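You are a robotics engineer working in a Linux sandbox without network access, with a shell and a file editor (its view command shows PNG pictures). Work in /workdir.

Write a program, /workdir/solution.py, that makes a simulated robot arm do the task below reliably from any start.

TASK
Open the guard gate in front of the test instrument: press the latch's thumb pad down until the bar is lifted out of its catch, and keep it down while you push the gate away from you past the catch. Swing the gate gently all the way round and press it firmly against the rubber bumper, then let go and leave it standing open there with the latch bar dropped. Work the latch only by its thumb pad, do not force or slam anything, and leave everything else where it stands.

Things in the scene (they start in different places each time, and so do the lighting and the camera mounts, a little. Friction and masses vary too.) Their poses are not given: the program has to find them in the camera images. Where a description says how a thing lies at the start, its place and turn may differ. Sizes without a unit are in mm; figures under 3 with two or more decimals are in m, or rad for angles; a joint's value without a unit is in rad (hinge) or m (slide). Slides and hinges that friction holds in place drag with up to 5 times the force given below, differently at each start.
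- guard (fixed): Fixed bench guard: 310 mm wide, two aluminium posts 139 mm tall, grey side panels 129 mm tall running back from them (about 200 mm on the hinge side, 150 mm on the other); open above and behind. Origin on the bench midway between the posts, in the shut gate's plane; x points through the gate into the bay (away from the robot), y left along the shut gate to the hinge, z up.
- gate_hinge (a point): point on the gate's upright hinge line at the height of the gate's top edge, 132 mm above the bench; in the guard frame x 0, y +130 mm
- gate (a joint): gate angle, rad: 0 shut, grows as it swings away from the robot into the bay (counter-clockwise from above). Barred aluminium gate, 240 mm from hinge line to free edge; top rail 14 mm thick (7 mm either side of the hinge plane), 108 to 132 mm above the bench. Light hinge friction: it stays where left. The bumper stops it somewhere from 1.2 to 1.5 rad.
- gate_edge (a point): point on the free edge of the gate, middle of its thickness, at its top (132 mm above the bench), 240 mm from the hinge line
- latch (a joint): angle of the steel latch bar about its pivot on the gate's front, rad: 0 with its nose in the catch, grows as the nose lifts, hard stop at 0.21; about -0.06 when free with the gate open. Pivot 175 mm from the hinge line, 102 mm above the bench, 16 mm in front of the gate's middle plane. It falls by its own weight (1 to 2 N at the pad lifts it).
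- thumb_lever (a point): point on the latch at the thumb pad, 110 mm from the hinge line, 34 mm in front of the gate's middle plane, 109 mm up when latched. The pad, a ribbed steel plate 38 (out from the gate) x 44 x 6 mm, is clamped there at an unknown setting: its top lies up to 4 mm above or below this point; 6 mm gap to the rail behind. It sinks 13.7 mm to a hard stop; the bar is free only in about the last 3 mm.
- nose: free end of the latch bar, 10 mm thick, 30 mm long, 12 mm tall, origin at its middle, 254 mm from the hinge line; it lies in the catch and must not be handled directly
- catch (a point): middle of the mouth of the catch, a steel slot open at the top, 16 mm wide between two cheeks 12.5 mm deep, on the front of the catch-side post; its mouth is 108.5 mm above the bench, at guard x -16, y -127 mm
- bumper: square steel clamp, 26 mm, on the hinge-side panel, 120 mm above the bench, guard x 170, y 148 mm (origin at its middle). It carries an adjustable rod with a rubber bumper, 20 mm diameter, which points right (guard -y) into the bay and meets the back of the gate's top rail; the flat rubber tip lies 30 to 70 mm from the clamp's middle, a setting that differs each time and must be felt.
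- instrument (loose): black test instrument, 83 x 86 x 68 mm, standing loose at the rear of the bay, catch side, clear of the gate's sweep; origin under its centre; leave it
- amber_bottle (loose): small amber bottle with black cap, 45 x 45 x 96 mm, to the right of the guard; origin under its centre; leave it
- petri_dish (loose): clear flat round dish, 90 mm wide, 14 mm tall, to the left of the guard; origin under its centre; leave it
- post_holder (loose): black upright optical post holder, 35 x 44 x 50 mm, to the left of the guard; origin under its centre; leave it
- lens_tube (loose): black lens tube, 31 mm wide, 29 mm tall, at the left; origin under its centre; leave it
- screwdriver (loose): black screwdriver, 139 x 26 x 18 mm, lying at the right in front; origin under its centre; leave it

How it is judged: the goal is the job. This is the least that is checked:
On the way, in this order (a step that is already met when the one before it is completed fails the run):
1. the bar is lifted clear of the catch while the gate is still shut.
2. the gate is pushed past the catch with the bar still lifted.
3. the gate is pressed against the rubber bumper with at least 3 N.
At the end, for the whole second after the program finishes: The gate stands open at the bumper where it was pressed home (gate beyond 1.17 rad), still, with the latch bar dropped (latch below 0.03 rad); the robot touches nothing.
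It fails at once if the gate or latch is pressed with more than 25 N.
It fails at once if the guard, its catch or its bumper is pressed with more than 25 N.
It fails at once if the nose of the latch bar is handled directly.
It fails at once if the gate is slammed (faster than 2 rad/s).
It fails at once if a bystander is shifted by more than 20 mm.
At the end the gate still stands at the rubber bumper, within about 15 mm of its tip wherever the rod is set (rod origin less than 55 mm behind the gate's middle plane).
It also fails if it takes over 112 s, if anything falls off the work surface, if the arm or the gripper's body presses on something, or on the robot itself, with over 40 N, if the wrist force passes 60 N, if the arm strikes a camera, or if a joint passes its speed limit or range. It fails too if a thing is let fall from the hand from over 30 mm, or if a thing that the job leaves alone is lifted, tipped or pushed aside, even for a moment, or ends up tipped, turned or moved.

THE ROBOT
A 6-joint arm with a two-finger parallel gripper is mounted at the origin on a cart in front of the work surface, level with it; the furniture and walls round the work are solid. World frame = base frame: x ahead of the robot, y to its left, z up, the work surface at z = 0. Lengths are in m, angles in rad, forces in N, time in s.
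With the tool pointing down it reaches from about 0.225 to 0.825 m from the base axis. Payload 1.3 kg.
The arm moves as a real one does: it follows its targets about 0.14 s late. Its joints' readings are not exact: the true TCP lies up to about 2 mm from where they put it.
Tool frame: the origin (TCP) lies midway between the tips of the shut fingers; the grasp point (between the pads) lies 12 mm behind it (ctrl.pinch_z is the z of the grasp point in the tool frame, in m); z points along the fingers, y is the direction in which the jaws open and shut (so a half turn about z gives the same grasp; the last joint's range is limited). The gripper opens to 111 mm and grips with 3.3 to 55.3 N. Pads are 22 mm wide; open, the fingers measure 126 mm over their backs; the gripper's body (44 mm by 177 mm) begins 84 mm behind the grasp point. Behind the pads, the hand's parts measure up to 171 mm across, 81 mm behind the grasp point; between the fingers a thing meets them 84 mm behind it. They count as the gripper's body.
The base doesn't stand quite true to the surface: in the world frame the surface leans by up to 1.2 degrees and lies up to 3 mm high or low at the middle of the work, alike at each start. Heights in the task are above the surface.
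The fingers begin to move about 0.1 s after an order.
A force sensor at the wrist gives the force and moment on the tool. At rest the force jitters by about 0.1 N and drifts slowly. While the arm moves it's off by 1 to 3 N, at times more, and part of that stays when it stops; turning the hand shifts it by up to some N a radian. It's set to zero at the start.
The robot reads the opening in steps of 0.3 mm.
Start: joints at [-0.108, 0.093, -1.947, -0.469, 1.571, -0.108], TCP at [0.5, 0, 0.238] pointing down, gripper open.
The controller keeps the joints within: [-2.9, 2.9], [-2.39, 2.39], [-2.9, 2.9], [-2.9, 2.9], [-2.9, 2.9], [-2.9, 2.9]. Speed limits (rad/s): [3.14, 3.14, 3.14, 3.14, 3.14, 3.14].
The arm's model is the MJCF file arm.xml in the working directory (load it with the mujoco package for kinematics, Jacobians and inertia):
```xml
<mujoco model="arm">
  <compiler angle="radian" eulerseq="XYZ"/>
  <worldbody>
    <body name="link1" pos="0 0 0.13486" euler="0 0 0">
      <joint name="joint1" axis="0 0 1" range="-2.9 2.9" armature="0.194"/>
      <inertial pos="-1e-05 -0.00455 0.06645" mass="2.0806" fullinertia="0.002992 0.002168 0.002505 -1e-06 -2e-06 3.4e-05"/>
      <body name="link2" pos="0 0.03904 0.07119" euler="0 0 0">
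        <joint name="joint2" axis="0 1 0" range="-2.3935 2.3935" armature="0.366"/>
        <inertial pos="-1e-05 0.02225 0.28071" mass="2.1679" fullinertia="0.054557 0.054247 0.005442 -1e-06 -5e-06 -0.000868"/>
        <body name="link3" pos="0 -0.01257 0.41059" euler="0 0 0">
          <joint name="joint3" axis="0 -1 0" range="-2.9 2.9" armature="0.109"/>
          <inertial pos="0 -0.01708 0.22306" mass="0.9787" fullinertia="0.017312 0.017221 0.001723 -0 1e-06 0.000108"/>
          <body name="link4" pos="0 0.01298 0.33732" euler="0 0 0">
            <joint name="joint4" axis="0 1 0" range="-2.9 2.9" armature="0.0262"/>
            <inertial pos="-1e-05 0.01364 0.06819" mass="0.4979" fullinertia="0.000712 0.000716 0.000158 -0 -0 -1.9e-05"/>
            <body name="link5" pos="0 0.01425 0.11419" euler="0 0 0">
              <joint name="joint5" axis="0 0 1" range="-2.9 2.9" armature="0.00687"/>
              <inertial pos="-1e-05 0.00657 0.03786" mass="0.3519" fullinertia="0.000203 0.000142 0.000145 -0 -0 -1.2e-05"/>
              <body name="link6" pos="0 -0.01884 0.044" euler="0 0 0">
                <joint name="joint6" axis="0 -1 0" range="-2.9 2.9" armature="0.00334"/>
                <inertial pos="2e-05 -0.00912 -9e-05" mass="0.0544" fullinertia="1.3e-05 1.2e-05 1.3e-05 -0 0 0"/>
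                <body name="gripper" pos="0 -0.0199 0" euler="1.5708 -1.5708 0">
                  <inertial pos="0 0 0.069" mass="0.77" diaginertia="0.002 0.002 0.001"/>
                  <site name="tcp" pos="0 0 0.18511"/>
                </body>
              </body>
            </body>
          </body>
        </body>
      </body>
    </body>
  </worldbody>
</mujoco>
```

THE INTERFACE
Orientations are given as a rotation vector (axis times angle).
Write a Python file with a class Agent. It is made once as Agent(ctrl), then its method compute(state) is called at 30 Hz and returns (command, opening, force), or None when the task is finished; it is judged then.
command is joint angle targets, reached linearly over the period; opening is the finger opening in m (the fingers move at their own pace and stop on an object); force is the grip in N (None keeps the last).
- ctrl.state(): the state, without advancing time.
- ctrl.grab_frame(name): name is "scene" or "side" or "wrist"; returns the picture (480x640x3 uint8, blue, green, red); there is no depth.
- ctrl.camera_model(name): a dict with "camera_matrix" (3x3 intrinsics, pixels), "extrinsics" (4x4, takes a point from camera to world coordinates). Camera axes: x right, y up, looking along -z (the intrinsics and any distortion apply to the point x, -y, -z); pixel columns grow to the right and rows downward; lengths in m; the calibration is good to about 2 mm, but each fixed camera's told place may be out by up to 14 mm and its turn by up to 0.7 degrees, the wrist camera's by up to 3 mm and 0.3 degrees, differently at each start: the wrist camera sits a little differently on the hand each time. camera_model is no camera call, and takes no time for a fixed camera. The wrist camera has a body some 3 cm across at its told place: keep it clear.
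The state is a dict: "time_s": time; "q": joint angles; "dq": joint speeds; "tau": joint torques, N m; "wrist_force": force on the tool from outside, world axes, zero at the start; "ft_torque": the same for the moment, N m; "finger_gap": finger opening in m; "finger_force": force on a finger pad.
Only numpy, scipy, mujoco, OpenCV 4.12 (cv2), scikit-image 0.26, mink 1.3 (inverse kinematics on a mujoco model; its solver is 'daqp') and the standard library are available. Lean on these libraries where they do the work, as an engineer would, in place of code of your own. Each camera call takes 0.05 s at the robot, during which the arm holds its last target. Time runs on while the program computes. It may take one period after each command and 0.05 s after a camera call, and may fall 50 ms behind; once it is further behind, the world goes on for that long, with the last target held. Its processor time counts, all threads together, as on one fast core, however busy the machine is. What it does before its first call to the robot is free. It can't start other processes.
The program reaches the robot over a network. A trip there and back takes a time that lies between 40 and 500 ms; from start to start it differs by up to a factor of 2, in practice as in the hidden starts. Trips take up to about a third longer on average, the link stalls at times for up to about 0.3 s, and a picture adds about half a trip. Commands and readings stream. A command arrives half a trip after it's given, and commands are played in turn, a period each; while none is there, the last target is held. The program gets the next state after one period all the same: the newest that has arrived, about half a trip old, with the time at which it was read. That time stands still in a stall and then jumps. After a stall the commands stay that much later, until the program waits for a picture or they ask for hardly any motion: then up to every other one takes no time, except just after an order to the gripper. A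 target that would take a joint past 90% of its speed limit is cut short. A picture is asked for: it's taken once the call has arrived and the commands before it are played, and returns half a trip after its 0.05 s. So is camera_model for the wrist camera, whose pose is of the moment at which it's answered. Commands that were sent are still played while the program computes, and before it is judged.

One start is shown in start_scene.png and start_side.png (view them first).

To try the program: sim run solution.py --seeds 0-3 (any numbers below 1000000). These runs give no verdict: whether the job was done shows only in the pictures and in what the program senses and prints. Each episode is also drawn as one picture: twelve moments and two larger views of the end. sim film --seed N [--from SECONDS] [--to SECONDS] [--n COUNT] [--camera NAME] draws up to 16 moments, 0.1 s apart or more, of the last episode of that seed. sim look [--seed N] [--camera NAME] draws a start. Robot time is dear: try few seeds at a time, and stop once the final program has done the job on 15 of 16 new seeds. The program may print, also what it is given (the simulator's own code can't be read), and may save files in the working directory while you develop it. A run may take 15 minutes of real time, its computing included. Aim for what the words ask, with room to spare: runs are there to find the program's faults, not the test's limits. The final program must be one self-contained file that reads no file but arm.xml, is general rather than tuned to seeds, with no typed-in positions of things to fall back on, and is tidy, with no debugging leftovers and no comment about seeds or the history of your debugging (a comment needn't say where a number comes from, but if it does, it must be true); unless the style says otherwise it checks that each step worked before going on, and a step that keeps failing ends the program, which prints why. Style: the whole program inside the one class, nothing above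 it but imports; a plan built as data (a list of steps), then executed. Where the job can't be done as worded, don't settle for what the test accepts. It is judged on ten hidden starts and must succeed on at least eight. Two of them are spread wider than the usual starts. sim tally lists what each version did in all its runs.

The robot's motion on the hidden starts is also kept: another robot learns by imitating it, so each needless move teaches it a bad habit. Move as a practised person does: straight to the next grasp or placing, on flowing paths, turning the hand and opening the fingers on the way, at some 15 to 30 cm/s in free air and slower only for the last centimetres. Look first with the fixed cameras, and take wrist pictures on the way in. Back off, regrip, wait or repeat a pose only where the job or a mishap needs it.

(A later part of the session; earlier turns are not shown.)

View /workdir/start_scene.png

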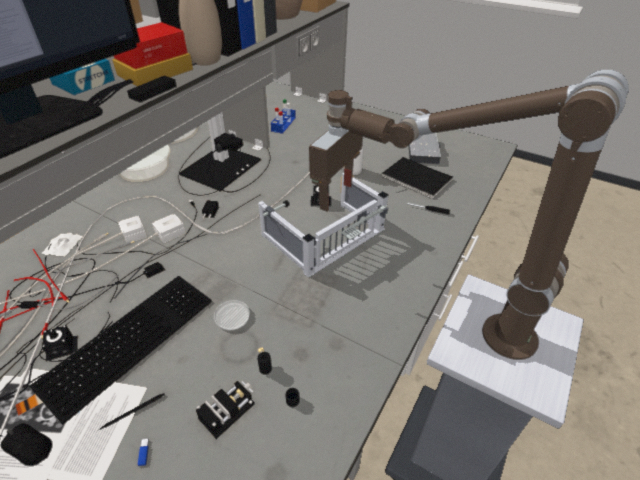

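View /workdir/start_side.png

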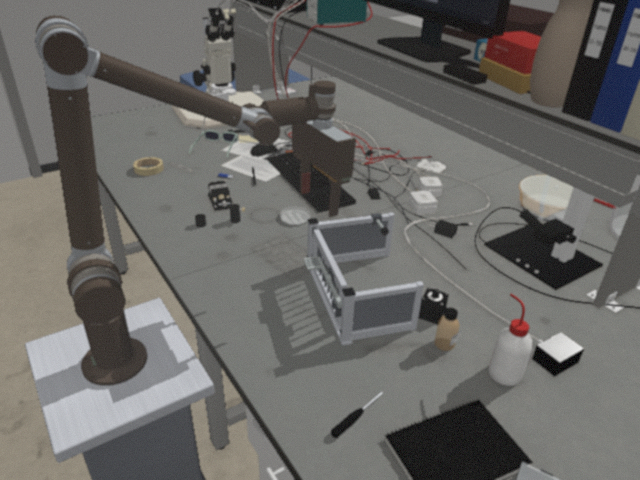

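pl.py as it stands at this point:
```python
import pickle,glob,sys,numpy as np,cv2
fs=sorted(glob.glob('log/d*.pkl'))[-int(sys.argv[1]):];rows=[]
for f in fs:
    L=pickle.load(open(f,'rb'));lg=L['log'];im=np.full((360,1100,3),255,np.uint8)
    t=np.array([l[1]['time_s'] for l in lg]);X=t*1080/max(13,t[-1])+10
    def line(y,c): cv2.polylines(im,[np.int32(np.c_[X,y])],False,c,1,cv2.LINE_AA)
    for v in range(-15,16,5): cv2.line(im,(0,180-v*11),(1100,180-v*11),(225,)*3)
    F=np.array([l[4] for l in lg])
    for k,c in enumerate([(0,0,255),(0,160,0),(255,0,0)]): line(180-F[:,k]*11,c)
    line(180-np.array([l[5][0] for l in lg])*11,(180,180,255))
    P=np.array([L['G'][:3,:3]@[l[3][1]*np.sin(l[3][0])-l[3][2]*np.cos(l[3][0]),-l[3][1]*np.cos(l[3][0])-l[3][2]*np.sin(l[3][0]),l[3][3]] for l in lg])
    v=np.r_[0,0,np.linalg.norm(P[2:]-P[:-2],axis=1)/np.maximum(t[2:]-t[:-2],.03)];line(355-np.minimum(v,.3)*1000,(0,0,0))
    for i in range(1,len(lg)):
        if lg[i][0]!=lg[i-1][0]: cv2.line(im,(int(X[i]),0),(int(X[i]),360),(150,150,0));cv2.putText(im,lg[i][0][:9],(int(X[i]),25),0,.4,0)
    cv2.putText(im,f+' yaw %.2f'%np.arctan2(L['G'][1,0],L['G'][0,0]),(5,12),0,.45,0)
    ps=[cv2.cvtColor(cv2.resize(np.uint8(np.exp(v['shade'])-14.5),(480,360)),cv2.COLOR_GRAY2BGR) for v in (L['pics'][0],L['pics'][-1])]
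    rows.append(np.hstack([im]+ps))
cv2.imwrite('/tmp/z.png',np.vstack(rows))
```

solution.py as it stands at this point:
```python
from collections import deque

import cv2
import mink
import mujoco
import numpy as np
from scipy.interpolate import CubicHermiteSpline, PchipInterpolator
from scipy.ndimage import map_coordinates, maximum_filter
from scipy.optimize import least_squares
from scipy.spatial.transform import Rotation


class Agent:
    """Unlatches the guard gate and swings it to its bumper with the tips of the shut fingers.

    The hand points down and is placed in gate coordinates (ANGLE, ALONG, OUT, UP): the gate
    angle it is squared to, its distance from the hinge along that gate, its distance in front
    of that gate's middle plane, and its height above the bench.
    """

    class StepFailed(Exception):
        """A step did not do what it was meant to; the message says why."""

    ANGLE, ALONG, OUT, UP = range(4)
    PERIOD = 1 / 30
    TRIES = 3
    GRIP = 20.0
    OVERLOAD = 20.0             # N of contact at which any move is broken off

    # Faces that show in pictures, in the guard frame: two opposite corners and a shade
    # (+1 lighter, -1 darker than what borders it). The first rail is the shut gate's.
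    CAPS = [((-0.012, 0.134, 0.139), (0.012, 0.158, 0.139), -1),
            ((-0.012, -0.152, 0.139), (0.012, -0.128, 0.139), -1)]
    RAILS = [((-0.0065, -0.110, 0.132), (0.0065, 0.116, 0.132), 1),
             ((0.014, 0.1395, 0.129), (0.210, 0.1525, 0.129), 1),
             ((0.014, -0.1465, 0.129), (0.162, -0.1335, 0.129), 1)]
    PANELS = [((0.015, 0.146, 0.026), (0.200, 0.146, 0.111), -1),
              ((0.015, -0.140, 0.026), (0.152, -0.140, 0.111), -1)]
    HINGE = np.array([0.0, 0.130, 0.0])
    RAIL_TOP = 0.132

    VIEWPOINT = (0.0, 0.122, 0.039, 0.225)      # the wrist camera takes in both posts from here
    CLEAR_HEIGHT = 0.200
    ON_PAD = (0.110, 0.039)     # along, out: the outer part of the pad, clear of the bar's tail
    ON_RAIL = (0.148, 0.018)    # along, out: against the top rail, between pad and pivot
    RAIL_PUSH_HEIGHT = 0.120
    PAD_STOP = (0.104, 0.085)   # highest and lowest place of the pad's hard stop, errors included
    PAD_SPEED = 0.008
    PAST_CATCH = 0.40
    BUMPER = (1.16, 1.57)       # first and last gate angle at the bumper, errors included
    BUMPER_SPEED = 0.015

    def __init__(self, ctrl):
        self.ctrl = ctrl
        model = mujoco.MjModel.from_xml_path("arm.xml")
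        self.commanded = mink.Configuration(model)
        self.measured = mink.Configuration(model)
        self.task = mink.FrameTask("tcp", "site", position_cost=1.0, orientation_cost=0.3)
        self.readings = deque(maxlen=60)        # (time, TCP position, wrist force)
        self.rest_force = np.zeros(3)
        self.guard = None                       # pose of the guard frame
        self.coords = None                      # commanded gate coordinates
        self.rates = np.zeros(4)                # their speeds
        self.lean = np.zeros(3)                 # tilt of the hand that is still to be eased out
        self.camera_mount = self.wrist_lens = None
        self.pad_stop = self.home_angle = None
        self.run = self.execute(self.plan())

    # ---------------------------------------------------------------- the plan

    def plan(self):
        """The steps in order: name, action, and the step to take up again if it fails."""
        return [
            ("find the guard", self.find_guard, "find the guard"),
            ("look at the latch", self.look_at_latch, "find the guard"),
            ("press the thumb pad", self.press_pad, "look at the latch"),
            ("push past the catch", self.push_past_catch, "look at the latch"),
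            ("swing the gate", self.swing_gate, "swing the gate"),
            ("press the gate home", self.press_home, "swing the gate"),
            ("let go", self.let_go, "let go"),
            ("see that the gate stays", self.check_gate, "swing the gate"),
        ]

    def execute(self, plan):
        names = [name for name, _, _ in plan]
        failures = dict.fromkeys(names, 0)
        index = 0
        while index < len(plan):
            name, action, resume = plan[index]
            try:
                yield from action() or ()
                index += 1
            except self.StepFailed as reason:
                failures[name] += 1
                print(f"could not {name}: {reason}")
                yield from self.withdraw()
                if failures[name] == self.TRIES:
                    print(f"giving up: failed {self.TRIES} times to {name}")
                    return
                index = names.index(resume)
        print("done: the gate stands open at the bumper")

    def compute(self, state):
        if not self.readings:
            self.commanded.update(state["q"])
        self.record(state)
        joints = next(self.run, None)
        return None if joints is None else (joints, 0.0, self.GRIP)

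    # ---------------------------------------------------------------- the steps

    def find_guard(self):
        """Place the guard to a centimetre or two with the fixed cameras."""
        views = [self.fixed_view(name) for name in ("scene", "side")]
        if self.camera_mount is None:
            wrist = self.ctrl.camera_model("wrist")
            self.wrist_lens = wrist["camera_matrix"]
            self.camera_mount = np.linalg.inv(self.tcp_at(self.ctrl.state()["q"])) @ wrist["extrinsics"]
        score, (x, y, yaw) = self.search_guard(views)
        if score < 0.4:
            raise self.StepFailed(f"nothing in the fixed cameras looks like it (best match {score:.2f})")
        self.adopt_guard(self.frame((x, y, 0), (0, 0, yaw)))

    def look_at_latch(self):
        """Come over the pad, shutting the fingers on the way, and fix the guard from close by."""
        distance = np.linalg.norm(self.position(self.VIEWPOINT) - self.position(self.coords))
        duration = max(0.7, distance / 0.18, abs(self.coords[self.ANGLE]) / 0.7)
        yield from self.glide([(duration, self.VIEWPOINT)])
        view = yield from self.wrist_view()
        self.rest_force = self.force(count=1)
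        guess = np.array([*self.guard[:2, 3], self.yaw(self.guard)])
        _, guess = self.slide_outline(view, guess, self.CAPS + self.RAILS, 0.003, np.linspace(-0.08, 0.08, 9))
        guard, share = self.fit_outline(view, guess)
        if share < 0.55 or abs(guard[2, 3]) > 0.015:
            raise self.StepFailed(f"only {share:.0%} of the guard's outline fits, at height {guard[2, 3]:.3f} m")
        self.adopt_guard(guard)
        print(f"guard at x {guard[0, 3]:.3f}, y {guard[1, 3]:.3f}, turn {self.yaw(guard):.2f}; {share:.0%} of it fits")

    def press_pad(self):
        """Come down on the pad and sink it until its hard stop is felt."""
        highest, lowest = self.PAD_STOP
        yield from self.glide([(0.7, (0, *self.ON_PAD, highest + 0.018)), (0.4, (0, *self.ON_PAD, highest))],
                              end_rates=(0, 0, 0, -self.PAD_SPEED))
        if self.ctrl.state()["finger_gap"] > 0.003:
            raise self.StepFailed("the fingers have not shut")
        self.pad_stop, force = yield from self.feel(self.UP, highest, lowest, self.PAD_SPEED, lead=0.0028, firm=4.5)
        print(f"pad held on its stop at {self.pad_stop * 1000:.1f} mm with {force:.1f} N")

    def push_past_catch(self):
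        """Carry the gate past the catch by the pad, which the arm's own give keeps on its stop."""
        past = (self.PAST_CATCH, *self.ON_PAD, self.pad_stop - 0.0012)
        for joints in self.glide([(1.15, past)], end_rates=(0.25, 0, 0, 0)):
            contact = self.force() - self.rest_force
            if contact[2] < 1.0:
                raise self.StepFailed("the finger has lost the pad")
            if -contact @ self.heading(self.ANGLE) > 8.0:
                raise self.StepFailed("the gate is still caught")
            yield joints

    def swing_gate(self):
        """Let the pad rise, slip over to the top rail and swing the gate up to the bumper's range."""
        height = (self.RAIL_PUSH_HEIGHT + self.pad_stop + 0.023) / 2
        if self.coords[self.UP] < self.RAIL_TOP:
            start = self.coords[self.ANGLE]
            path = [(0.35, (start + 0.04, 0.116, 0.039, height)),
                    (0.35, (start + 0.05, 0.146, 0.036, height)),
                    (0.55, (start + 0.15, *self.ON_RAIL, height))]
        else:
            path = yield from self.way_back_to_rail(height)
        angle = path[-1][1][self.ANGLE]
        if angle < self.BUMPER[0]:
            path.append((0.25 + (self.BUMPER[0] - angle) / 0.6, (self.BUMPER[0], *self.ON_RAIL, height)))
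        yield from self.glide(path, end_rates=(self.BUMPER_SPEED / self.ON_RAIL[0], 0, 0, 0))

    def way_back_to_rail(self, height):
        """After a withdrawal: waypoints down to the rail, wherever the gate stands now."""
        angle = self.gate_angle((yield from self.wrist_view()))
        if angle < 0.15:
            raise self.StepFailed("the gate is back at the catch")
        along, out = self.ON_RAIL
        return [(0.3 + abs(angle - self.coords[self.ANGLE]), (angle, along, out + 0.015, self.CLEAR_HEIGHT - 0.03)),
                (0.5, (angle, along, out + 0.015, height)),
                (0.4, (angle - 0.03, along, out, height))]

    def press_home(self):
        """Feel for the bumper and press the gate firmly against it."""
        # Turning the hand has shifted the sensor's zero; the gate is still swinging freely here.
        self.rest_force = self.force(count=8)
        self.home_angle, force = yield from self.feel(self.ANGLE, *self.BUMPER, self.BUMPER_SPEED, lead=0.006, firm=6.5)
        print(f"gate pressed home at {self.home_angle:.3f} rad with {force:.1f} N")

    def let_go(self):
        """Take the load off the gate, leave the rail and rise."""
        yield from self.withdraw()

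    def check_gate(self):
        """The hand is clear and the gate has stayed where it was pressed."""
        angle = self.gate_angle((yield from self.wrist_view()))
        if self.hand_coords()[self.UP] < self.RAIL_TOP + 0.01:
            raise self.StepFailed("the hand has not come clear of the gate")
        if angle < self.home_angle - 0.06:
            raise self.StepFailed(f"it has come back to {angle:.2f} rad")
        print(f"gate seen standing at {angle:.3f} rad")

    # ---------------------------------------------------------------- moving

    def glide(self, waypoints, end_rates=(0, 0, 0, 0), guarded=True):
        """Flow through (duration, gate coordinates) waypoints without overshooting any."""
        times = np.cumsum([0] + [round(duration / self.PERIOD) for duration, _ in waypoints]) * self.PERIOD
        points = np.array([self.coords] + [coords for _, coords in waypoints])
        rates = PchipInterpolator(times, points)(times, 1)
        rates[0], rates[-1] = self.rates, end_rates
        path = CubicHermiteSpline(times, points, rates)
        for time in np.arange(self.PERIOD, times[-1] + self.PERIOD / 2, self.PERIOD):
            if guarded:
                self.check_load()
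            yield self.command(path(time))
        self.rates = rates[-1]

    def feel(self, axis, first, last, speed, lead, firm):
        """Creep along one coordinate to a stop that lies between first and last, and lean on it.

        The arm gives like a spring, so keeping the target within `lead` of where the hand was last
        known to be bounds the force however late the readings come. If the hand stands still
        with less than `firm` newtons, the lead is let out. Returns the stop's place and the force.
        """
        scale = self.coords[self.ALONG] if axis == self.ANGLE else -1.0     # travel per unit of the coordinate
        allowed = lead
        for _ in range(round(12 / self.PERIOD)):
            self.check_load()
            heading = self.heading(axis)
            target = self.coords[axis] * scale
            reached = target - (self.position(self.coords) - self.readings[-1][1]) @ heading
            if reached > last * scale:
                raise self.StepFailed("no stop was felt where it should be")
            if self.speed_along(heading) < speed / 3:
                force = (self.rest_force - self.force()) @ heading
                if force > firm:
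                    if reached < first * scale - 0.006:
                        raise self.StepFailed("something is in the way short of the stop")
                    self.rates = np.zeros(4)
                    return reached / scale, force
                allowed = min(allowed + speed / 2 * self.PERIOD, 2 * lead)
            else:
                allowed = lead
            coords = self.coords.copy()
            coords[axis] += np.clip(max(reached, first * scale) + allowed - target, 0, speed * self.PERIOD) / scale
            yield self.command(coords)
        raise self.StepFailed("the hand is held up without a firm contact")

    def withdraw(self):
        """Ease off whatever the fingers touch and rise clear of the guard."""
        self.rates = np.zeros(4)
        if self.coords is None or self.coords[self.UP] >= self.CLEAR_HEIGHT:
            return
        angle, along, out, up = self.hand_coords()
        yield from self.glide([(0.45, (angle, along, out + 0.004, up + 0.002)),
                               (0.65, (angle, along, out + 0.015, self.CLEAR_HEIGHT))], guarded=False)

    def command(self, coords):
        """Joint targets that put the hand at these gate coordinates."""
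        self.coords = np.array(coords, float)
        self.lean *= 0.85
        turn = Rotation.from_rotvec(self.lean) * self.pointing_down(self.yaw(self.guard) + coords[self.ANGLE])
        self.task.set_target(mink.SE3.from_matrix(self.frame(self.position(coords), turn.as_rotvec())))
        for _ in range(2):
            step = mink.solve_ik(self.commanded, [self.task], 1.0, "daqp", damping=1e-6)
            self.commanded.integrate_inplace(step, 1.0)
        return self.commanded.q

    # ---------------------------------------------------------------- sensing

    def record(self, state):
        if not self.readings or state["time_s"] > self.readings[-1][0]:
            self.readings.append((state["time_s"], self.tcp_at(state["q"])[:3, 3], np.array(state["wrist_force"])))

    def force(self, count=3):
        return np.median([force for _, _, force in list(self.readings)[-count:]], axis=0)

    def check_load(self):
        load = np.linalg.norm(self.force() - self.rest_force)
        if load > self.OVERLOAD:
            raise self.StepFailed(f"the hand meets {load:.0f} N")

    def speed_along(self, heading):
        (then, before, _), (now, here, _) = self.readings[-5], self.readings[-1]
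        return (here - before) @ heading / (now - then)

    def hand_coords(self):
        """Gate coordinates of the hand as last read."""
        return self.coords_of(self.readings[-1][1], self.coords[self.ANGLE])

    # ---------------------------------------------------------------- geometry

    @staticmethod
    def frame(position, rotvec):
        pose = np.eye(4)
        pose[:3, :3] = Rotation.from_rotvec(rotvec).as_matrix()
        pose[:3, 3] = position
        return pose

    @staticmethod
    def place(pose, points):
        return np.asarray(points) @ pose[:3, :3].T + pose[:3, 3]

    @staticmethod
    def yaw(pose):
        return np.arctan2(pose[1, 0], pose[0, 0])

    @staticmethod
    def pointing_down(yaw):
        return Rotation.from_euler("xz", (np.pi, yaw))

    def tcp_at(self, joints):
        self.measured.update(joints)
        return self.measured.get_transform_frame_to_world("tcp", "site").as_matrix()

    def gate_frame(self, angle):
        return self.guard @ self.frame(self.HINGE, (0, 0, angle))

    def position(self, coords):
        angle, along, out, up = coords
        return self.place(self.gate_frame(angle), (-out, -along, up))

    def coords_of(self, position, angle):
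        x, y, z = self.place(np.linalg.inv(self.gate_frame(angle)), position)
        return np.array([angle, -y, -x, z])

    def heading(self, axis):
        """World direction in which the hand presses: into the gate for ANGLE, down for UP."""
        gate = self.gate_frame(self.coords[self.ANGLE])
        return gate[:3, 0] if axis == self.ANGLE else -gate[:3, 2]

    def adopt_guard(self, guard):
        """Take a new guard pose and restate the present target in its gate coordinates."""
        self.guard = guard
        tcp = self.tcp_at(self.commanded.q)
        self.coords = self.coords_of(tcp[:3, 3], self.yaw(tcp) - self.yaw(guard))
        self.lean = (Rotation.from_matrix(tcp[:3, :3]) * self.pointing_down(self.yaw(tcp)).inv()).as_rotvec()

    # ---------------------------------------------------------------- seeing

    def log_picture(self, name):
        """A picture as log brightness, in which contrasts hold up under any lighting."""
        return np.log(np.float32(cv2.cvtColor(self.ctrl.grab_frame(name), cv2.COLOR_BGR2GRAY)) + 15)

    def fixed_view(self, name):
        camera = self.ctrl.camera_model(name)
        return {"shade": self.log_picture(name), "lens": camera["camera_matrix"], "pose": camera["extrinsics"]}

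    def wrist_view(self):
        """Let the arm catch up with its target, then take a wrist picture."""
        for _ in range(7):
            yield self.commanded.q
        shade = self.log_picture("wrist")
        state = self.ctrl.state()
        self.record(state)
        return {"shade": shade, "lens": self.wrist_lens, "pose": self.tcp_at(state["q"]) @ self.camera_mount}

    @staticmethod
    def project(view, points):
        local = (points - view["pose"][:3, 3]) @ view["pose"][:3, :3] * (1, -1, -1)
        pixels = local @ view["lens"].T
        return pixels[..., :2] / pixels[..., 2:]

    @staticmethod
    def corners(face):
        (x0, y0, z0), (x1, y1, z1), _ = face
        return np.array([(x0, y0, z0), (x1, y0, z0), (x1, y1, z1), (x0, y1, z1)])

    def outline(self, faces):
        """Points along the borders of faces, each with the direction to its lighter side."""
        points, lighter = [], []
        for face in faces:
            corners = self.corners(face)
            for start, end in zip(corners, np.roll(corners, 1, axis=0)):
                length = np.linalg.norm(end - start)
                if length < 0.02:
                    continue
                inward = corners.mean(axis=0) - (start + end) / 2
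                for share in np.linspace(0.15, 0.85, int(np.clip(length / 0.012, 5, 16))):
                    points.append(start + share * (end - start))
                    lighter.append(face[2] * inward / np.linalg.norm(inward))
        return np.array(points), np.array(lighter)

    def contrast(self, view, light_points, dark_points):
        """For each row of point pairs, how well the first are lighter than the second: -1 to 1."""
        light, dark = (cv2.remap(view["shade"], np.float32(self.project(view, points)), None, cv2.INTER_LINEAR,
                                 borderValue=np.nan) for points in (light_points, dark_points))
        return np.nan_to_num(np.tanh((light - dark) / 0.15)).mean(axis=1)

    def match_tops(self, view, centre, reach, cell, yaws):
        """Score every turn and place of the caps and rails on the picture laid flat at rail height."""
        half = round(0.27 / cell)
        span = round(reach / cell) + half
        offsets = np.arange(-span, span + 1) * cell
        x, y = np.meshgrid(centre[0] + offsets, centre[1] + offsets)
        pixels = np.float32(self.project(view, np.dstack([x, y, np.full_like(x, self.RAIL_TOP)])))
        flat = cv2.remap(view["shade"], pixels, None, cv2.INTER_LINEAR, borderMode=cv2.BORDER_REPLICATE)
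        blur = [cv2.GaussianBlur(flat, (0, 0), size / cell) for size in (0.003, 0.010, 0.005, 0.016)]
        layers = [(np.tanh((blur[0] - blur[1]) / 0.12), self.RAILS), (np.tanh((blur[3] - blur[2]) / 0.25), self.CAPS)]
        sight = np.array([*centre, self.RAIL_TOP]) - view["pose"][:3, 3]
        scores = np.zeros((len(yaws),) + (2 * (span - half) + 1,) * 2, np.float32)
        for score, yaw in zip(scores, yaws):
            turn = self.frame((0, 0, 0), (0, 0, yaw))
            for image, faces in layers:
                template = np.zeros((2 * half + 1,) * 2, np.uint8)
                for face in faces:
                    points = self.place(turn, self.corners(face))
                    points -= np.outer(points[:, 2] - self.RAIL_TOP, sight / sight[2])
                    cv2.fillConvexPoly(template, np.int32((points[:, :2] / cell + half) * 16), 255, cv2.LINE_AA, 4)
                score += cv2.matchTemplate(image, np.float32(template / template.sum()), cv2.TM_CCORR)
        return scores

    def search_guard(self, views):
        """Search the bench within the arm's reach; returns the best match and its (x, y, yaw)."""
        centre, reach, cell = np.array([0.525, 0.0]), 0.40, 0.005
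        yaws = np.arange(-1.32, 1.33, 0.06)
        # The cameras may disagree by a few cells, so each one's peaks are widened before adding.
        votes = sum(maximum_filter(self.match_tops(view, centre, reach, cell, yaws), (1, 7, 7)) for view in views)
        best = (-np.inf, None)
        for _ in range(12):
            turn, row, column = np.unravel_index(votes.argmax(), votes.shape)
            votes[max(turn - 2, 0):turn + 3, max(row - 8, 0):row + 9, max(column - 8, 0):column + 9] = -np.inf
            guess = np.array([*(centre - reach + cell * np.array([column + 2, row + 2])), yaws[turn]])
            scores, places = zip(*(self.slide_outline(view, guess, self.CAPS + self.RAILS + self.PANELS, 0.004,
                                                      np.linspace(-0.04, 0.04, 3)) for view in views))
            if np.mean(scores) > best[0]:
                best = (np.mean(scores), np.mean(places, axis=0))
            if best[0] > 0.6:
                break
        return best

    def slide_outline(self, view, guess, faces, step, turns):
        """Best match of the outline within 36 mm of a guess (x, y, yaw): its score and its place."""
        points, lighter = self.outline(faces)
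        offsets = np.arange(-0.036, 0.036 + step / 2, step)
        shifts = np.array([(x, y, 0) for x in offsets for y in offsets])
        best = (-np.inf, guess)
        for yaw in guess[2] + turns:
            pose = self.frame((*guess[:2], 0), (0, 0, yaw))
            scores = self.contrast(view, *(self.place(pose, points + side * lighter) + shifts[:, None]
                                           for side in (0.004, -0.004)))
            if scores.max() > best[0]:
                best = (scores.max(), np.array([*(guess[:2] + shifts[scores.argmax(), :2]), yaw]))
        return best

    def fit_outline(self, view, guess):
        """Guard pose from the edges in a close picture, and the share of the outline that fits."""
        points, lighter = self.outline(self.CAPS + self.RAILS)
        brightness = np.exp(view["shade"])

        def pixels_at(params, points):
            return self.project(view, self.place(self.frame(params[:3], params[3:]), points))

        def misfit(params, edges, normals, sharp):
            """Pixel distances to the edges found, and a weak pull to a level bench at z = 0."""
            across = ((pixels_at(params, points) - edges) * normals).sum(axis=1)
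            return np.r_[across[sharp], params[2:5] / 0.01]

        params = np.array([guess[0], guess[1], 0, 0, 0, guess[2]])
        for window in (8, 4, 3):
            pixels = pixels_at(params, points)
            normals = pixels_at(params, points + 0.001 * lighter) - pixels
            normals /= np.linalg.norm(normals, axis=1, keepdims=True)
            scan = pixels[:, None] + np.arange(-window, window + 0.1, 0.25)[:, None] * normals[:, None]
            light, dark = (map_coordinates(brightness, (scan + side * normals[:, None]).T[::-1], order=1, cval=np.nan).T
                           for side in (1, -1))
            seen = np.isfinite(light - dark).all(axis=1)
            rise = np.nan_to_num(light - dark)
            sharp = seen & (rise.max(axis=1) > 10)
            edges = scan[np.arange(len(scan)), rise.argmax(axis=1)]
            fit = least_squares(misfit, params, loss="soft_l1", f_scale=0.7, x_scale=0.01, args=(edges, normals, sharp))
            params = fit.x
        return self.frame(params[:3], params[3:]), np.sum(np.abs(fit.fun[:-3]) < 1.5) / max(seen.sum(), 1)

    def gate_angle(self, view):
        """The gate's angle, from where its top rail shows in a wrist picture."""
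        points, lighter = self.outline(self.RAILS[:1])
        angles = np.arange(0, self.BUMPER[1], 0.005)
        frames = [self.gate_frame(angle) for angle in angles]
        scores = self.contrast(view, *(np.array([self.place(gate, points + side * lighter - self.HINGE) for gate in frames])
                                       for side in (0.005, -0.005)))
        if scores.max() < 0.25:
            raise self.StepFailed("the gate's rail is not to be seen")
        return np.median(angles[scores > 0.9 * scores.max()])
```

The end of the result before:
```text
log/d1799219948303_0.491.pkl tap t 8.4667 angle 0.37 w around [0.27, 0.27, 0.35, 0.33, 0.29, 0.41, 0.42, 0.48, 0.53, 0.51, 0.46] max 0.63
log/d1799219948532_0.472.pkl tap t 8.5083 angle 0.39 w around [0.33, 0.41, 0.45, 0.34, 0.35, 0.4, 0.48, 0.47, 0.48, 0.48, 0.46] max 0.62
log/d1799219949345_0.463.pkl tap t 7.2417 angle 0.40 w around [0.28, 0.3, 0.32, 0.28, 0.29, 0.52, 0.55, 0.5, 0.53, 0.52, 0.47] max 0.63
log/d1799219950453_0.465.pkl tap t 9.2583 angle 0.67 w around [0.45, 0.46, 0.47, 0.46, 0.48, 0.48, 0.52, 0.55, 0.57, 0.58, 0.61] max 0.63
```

```bash
cd /workdir; python - <<'E'
s=open('solution.py').read()
def R(a,b):
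    global s
    assert s.count(a)==1,a
    s=s.replace(a,b)
R('''    def let_go(self):
        """Take the load off the gate, leave the rail and rise."""
        yield from self.withdraw()

''','')
R('("let go", self.let_go, "let go")','("let go", self.withdraw, "let go")')
R('''        self.pad_stop = self.home_angle = None
''','''        self.start_angle = 0.0                  # gate angle at which the pad is pressed
        self.pad_stop = self.home_angle = None
''')
R('''        self.adopt_guard(guard)
        print''','''        self.adopt_guard(guard)
        if self.pad_stop is not None:           # an earlier try may have moved the gate
            self.start_angle = self.gate_angle(view)
        print''')
R('''        yield from self.glide([(0.7, (0, *self.ON_PAD, highest + 0.018)), (0.4, (0, *self.ON_PAD, highest))],
''','''        pad = (self.start_angle, *self.ON_PAD)
        yield from self.glide([(0.7, (*pad, highest + 0.018)), (0.4, (*pad, highest))],
''')
R("past = (self.PAST_CATCH, *","past = (self.start_angle + self.PAST_CATCH, *")
R("angles = np.arange(0, self","angles = np.arange(-0.05, self")
R('''            guess = np.array([*(centre - reach + cell * np.array([column + 2, row + 2])), yaws[turn]])
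''','''            middle = np.array([column, row]) + 2        # argmax finds the corner of a widened peak
            guess = np.array([*(centre - reach + cell * middle), yaws[turn]])
''')
R('''            path = [(0.35,''','''            # Up off the pad, along the gate without touching it, then in to the rail.
            path = [(0.35,''')
open('solution.py','w').write(s)
E
cat solution.py - > fault.py <<'E'

_A=Agent
class Agent(_A):
    a=b=True
    def push_past_catch(s):
        for j in super().push_past_catch():
            if s.a and s.coords[0]>.2: s.a=False; raise s.StepFailed('injected')
            yield j
    def swing_gate(s):
        for j in super().swing_gate():
            if s.b and s.coords[0]>.9: s.b=False; raise s.StepFailed('injected')
            yield j
E
sim run fault.py --seeds 19
```

```text
seed 19: ran (24.19 s, 0.43 s of it while the program computed)
  peaks (forces smoothed over 0.04 s; joint_speed as a share of its limit): {'wrist_N': 19.08, 'joint_speed': 0.24}
  printed:
    guard at x 0.496, y 0.115, turn -0.09; 98% of it fits
    pad held on its stop at 95.1 mm with 5.2 N
    could not push past the catch: injected
    guard at x 0.498, y 0.115, turn -0.07; 70% of it fits
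    pad held on its stop at 94.3 mm with 4.7 N
    could not swing the gate: injected
    gate pressed home at 1.241 rad with 8.0 N
    gate seen standing at 1.265 rad
    done: the gate stands open at the bumper
seed 19 drawn, picture: /workdir/pics/film_26_19.png
1 run
```

```bash
cd /workdir; cat fault.py tail.py | sed 's/^_A=Agent//; s/^class Agent(_A)/class Agent(Agent)/' > dev.py; sim run dev.py --seeds 19; python pl.py 1; python - <<'E'
import pickle,glob,numpy as np
np.set_printoptions(precision=1,suppress=True,linewidth=170)
L=pickle.load(open(sorted(glob.glob('log/d*.pkl'))[-1],'rb'));lg=L['log']
k=np.argmax([np.linalg.norm(l[4]) for l in lg])
for l in lg[k-50:k+10:2]: print(l[0],'%.2f'%l[1]['time_s'],l[2]*1000,l[3]*1000,l[4])
E
```

View /tmp/z.png

```text
seed 19: ran (24.19 s, 0.43 s of it while the program computed)
  peaks (forces smoothed over 0.04 s; joint_speed as a share of its limit): {'wrist_N': 19.08, 'joint_speed': 0.24}
  printed:
    guard at x 0.496, y 0.115, turn -0.09; 98% of it fits
    pad held on its stop at 95.1 mm with 5.2 N
    could not push past the catch: injected
    guard at x 0.498, y 0.115, turn -0.07; 70% of it fits
    pad held on its stop at 94.3 mm with 4.7 N
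    could not swing the gate: injected
    gate pressed home at 1.241 rad with 8.0 N
    gate seen standing at 1.265 rad
    done: the gate stands open at the bumper
seed 19 drawn, picture: /workdir/pics/film_27_19.png
1 run
press the gate home 19.68 [1200.5  148.    18.   118.7] [1200.5  145.7   28.3  117.6] [-0.8  1.4 -0.7]
press the gate home 19.77 [1200.5  148.    18.   118.7] [1200.5  146.3   25.1  117.6] [-1.5  1.4 -0.4]
press the gate home 19.85 [1202.4  148.    18.   118.7] [1202.4  146.7   24.   117.6] [-1.8  1.2 -0.4]
press the gate home 19.91 [1208.9  148.    18.   118.7] [1208.9  146.9   24.   117.7] [-1.6  1.4 -0.4]
press the gate home 19.98 [1215.6  148.    18.   118.7] [1215.6  147.1   23.9  117.9] [-1.3  1.4 -0.8]
press the gate home 20.01 [1219.7  148.    18.   118.7] [1219.7  147.1   24.   117.9] [-1.8  1.1 -0.5]
press the gate home 20.11 [1226.4  148.    18.   118.7] [1226.4  147.3   23.4  118.1] [-1.2  1.3 -1.5]
press the gate home 20.17 [1233.2  148.    18.   118.7] [1233.2  147.4   23.7  118.4] [-1.1  0.9 -1.1]
press the gate home 20.23 [1238.4  148.    18.   118.7] [1238.4  147.4   24.   118.4] [-1.2  1.1 -0.8]
press the gate home 20.31 [1243.8  148.    18.   118.7] [1243.8  147.3   24.   118.4] [-1.5  1.4 -0.9]
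press the gate home 20.37 [1248.7  148.    18.   118.7] [1248.7  147.3   24.   118.4] [-1.1  1.3 -1.1]
press the gate home 20.43 [1254.4  148.    18.   118.7] [1254.4  147.4   24.   118.5] [-1.3  1.1 -1. ]
press the gate home 20.52 [1261.1  148.    18.   118.7] [1261.1  147.3   23.9  118.5] [-0.9  0.7 -1.5]
press the gate home 20.58 [1267.9  148.    18.   118.7] [1267.9  147.3   23.9  118.5] [-1.2  1.4 -1.7]
press the gate home 20.62 [1272.5  148.    18.   118.7] [1272.5  147.3   24.   118.6] [-1.3  1.4 -1.4]
press the gate home 20.69 [1278.   148.    18.   118.7] [1278.   147.3   24.   118.6] [-1.7  1.4 -1.5]
press the gate home 20.76 [1279.1  148.    18.   118.7] [1279.1  147.4   24.   118.6] [-3.4  2.6  0.5]
press the gate home 20.82 [1283.1  148.    18.   118.7] [1283.1  147.4   24.5  118.6] [-4.5  3.8  1.5]
press the gate home 20.86 [1287.3  148.    18.   118.7] [1287.3  147.4   25.   118.6] [-5.6  5.2  2.4]
press the gate home 20.99 [1291.8  148.    18.   118.7] [1291.8  147.4   25.5  118.5] [-8.7  7.5  4.7]
let go 21.04 [1291.8  148.    18.5  118.7] [1291.8  147.6   25.4  118.4] [-9.3  7.9  5. ]
let go 21.11 [1291.8  147.9   19.7  118.8] [1291.8  147.8   25.4  118.4] [-10.2   8.5   5.9]
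let go 21.18 [1291.8  147.8   21.5  119. ] [1291.8  147.8   25.4  118.3] [-10.7   9.3   6.5]
let go 21.25 [1291.8  147.7   23.7  119.3] [1291.8  147.9   25.4  118.3] [-11.5  10.6   7.1]
let go 21.31 [1291.8  147.6   25.8  119.6] [1291.8  147.9   25.3  118.3] [-12.6  11.4   8. ]
let go 21.38 [1291.8  147.5   27.9  120. ] [1291.8  147.9   25.3  118.3] [-13.2  12.    8.6]
let go 21.46 [1291.8  147.5   29.5  120.5] [1291.8  148.    25.4  118.3] [-13.1  11.9   8.3]
let go 21.52 [1291.8  147.5   30.9  123.1] [1291.8  148.    25.4  118.3] [-13.1  11.9   8.3]
let go 21.57 [1291.8  147.5   32.3  129.4] [1291.8  148.1   25.4  118.3] [-13.   11.8   8.3]
let go 21.64 [1291.8  147.5   33.8  138.4] [1291.8  148.1   25.4  118.3] [-12.8  11.6   8.3]
```

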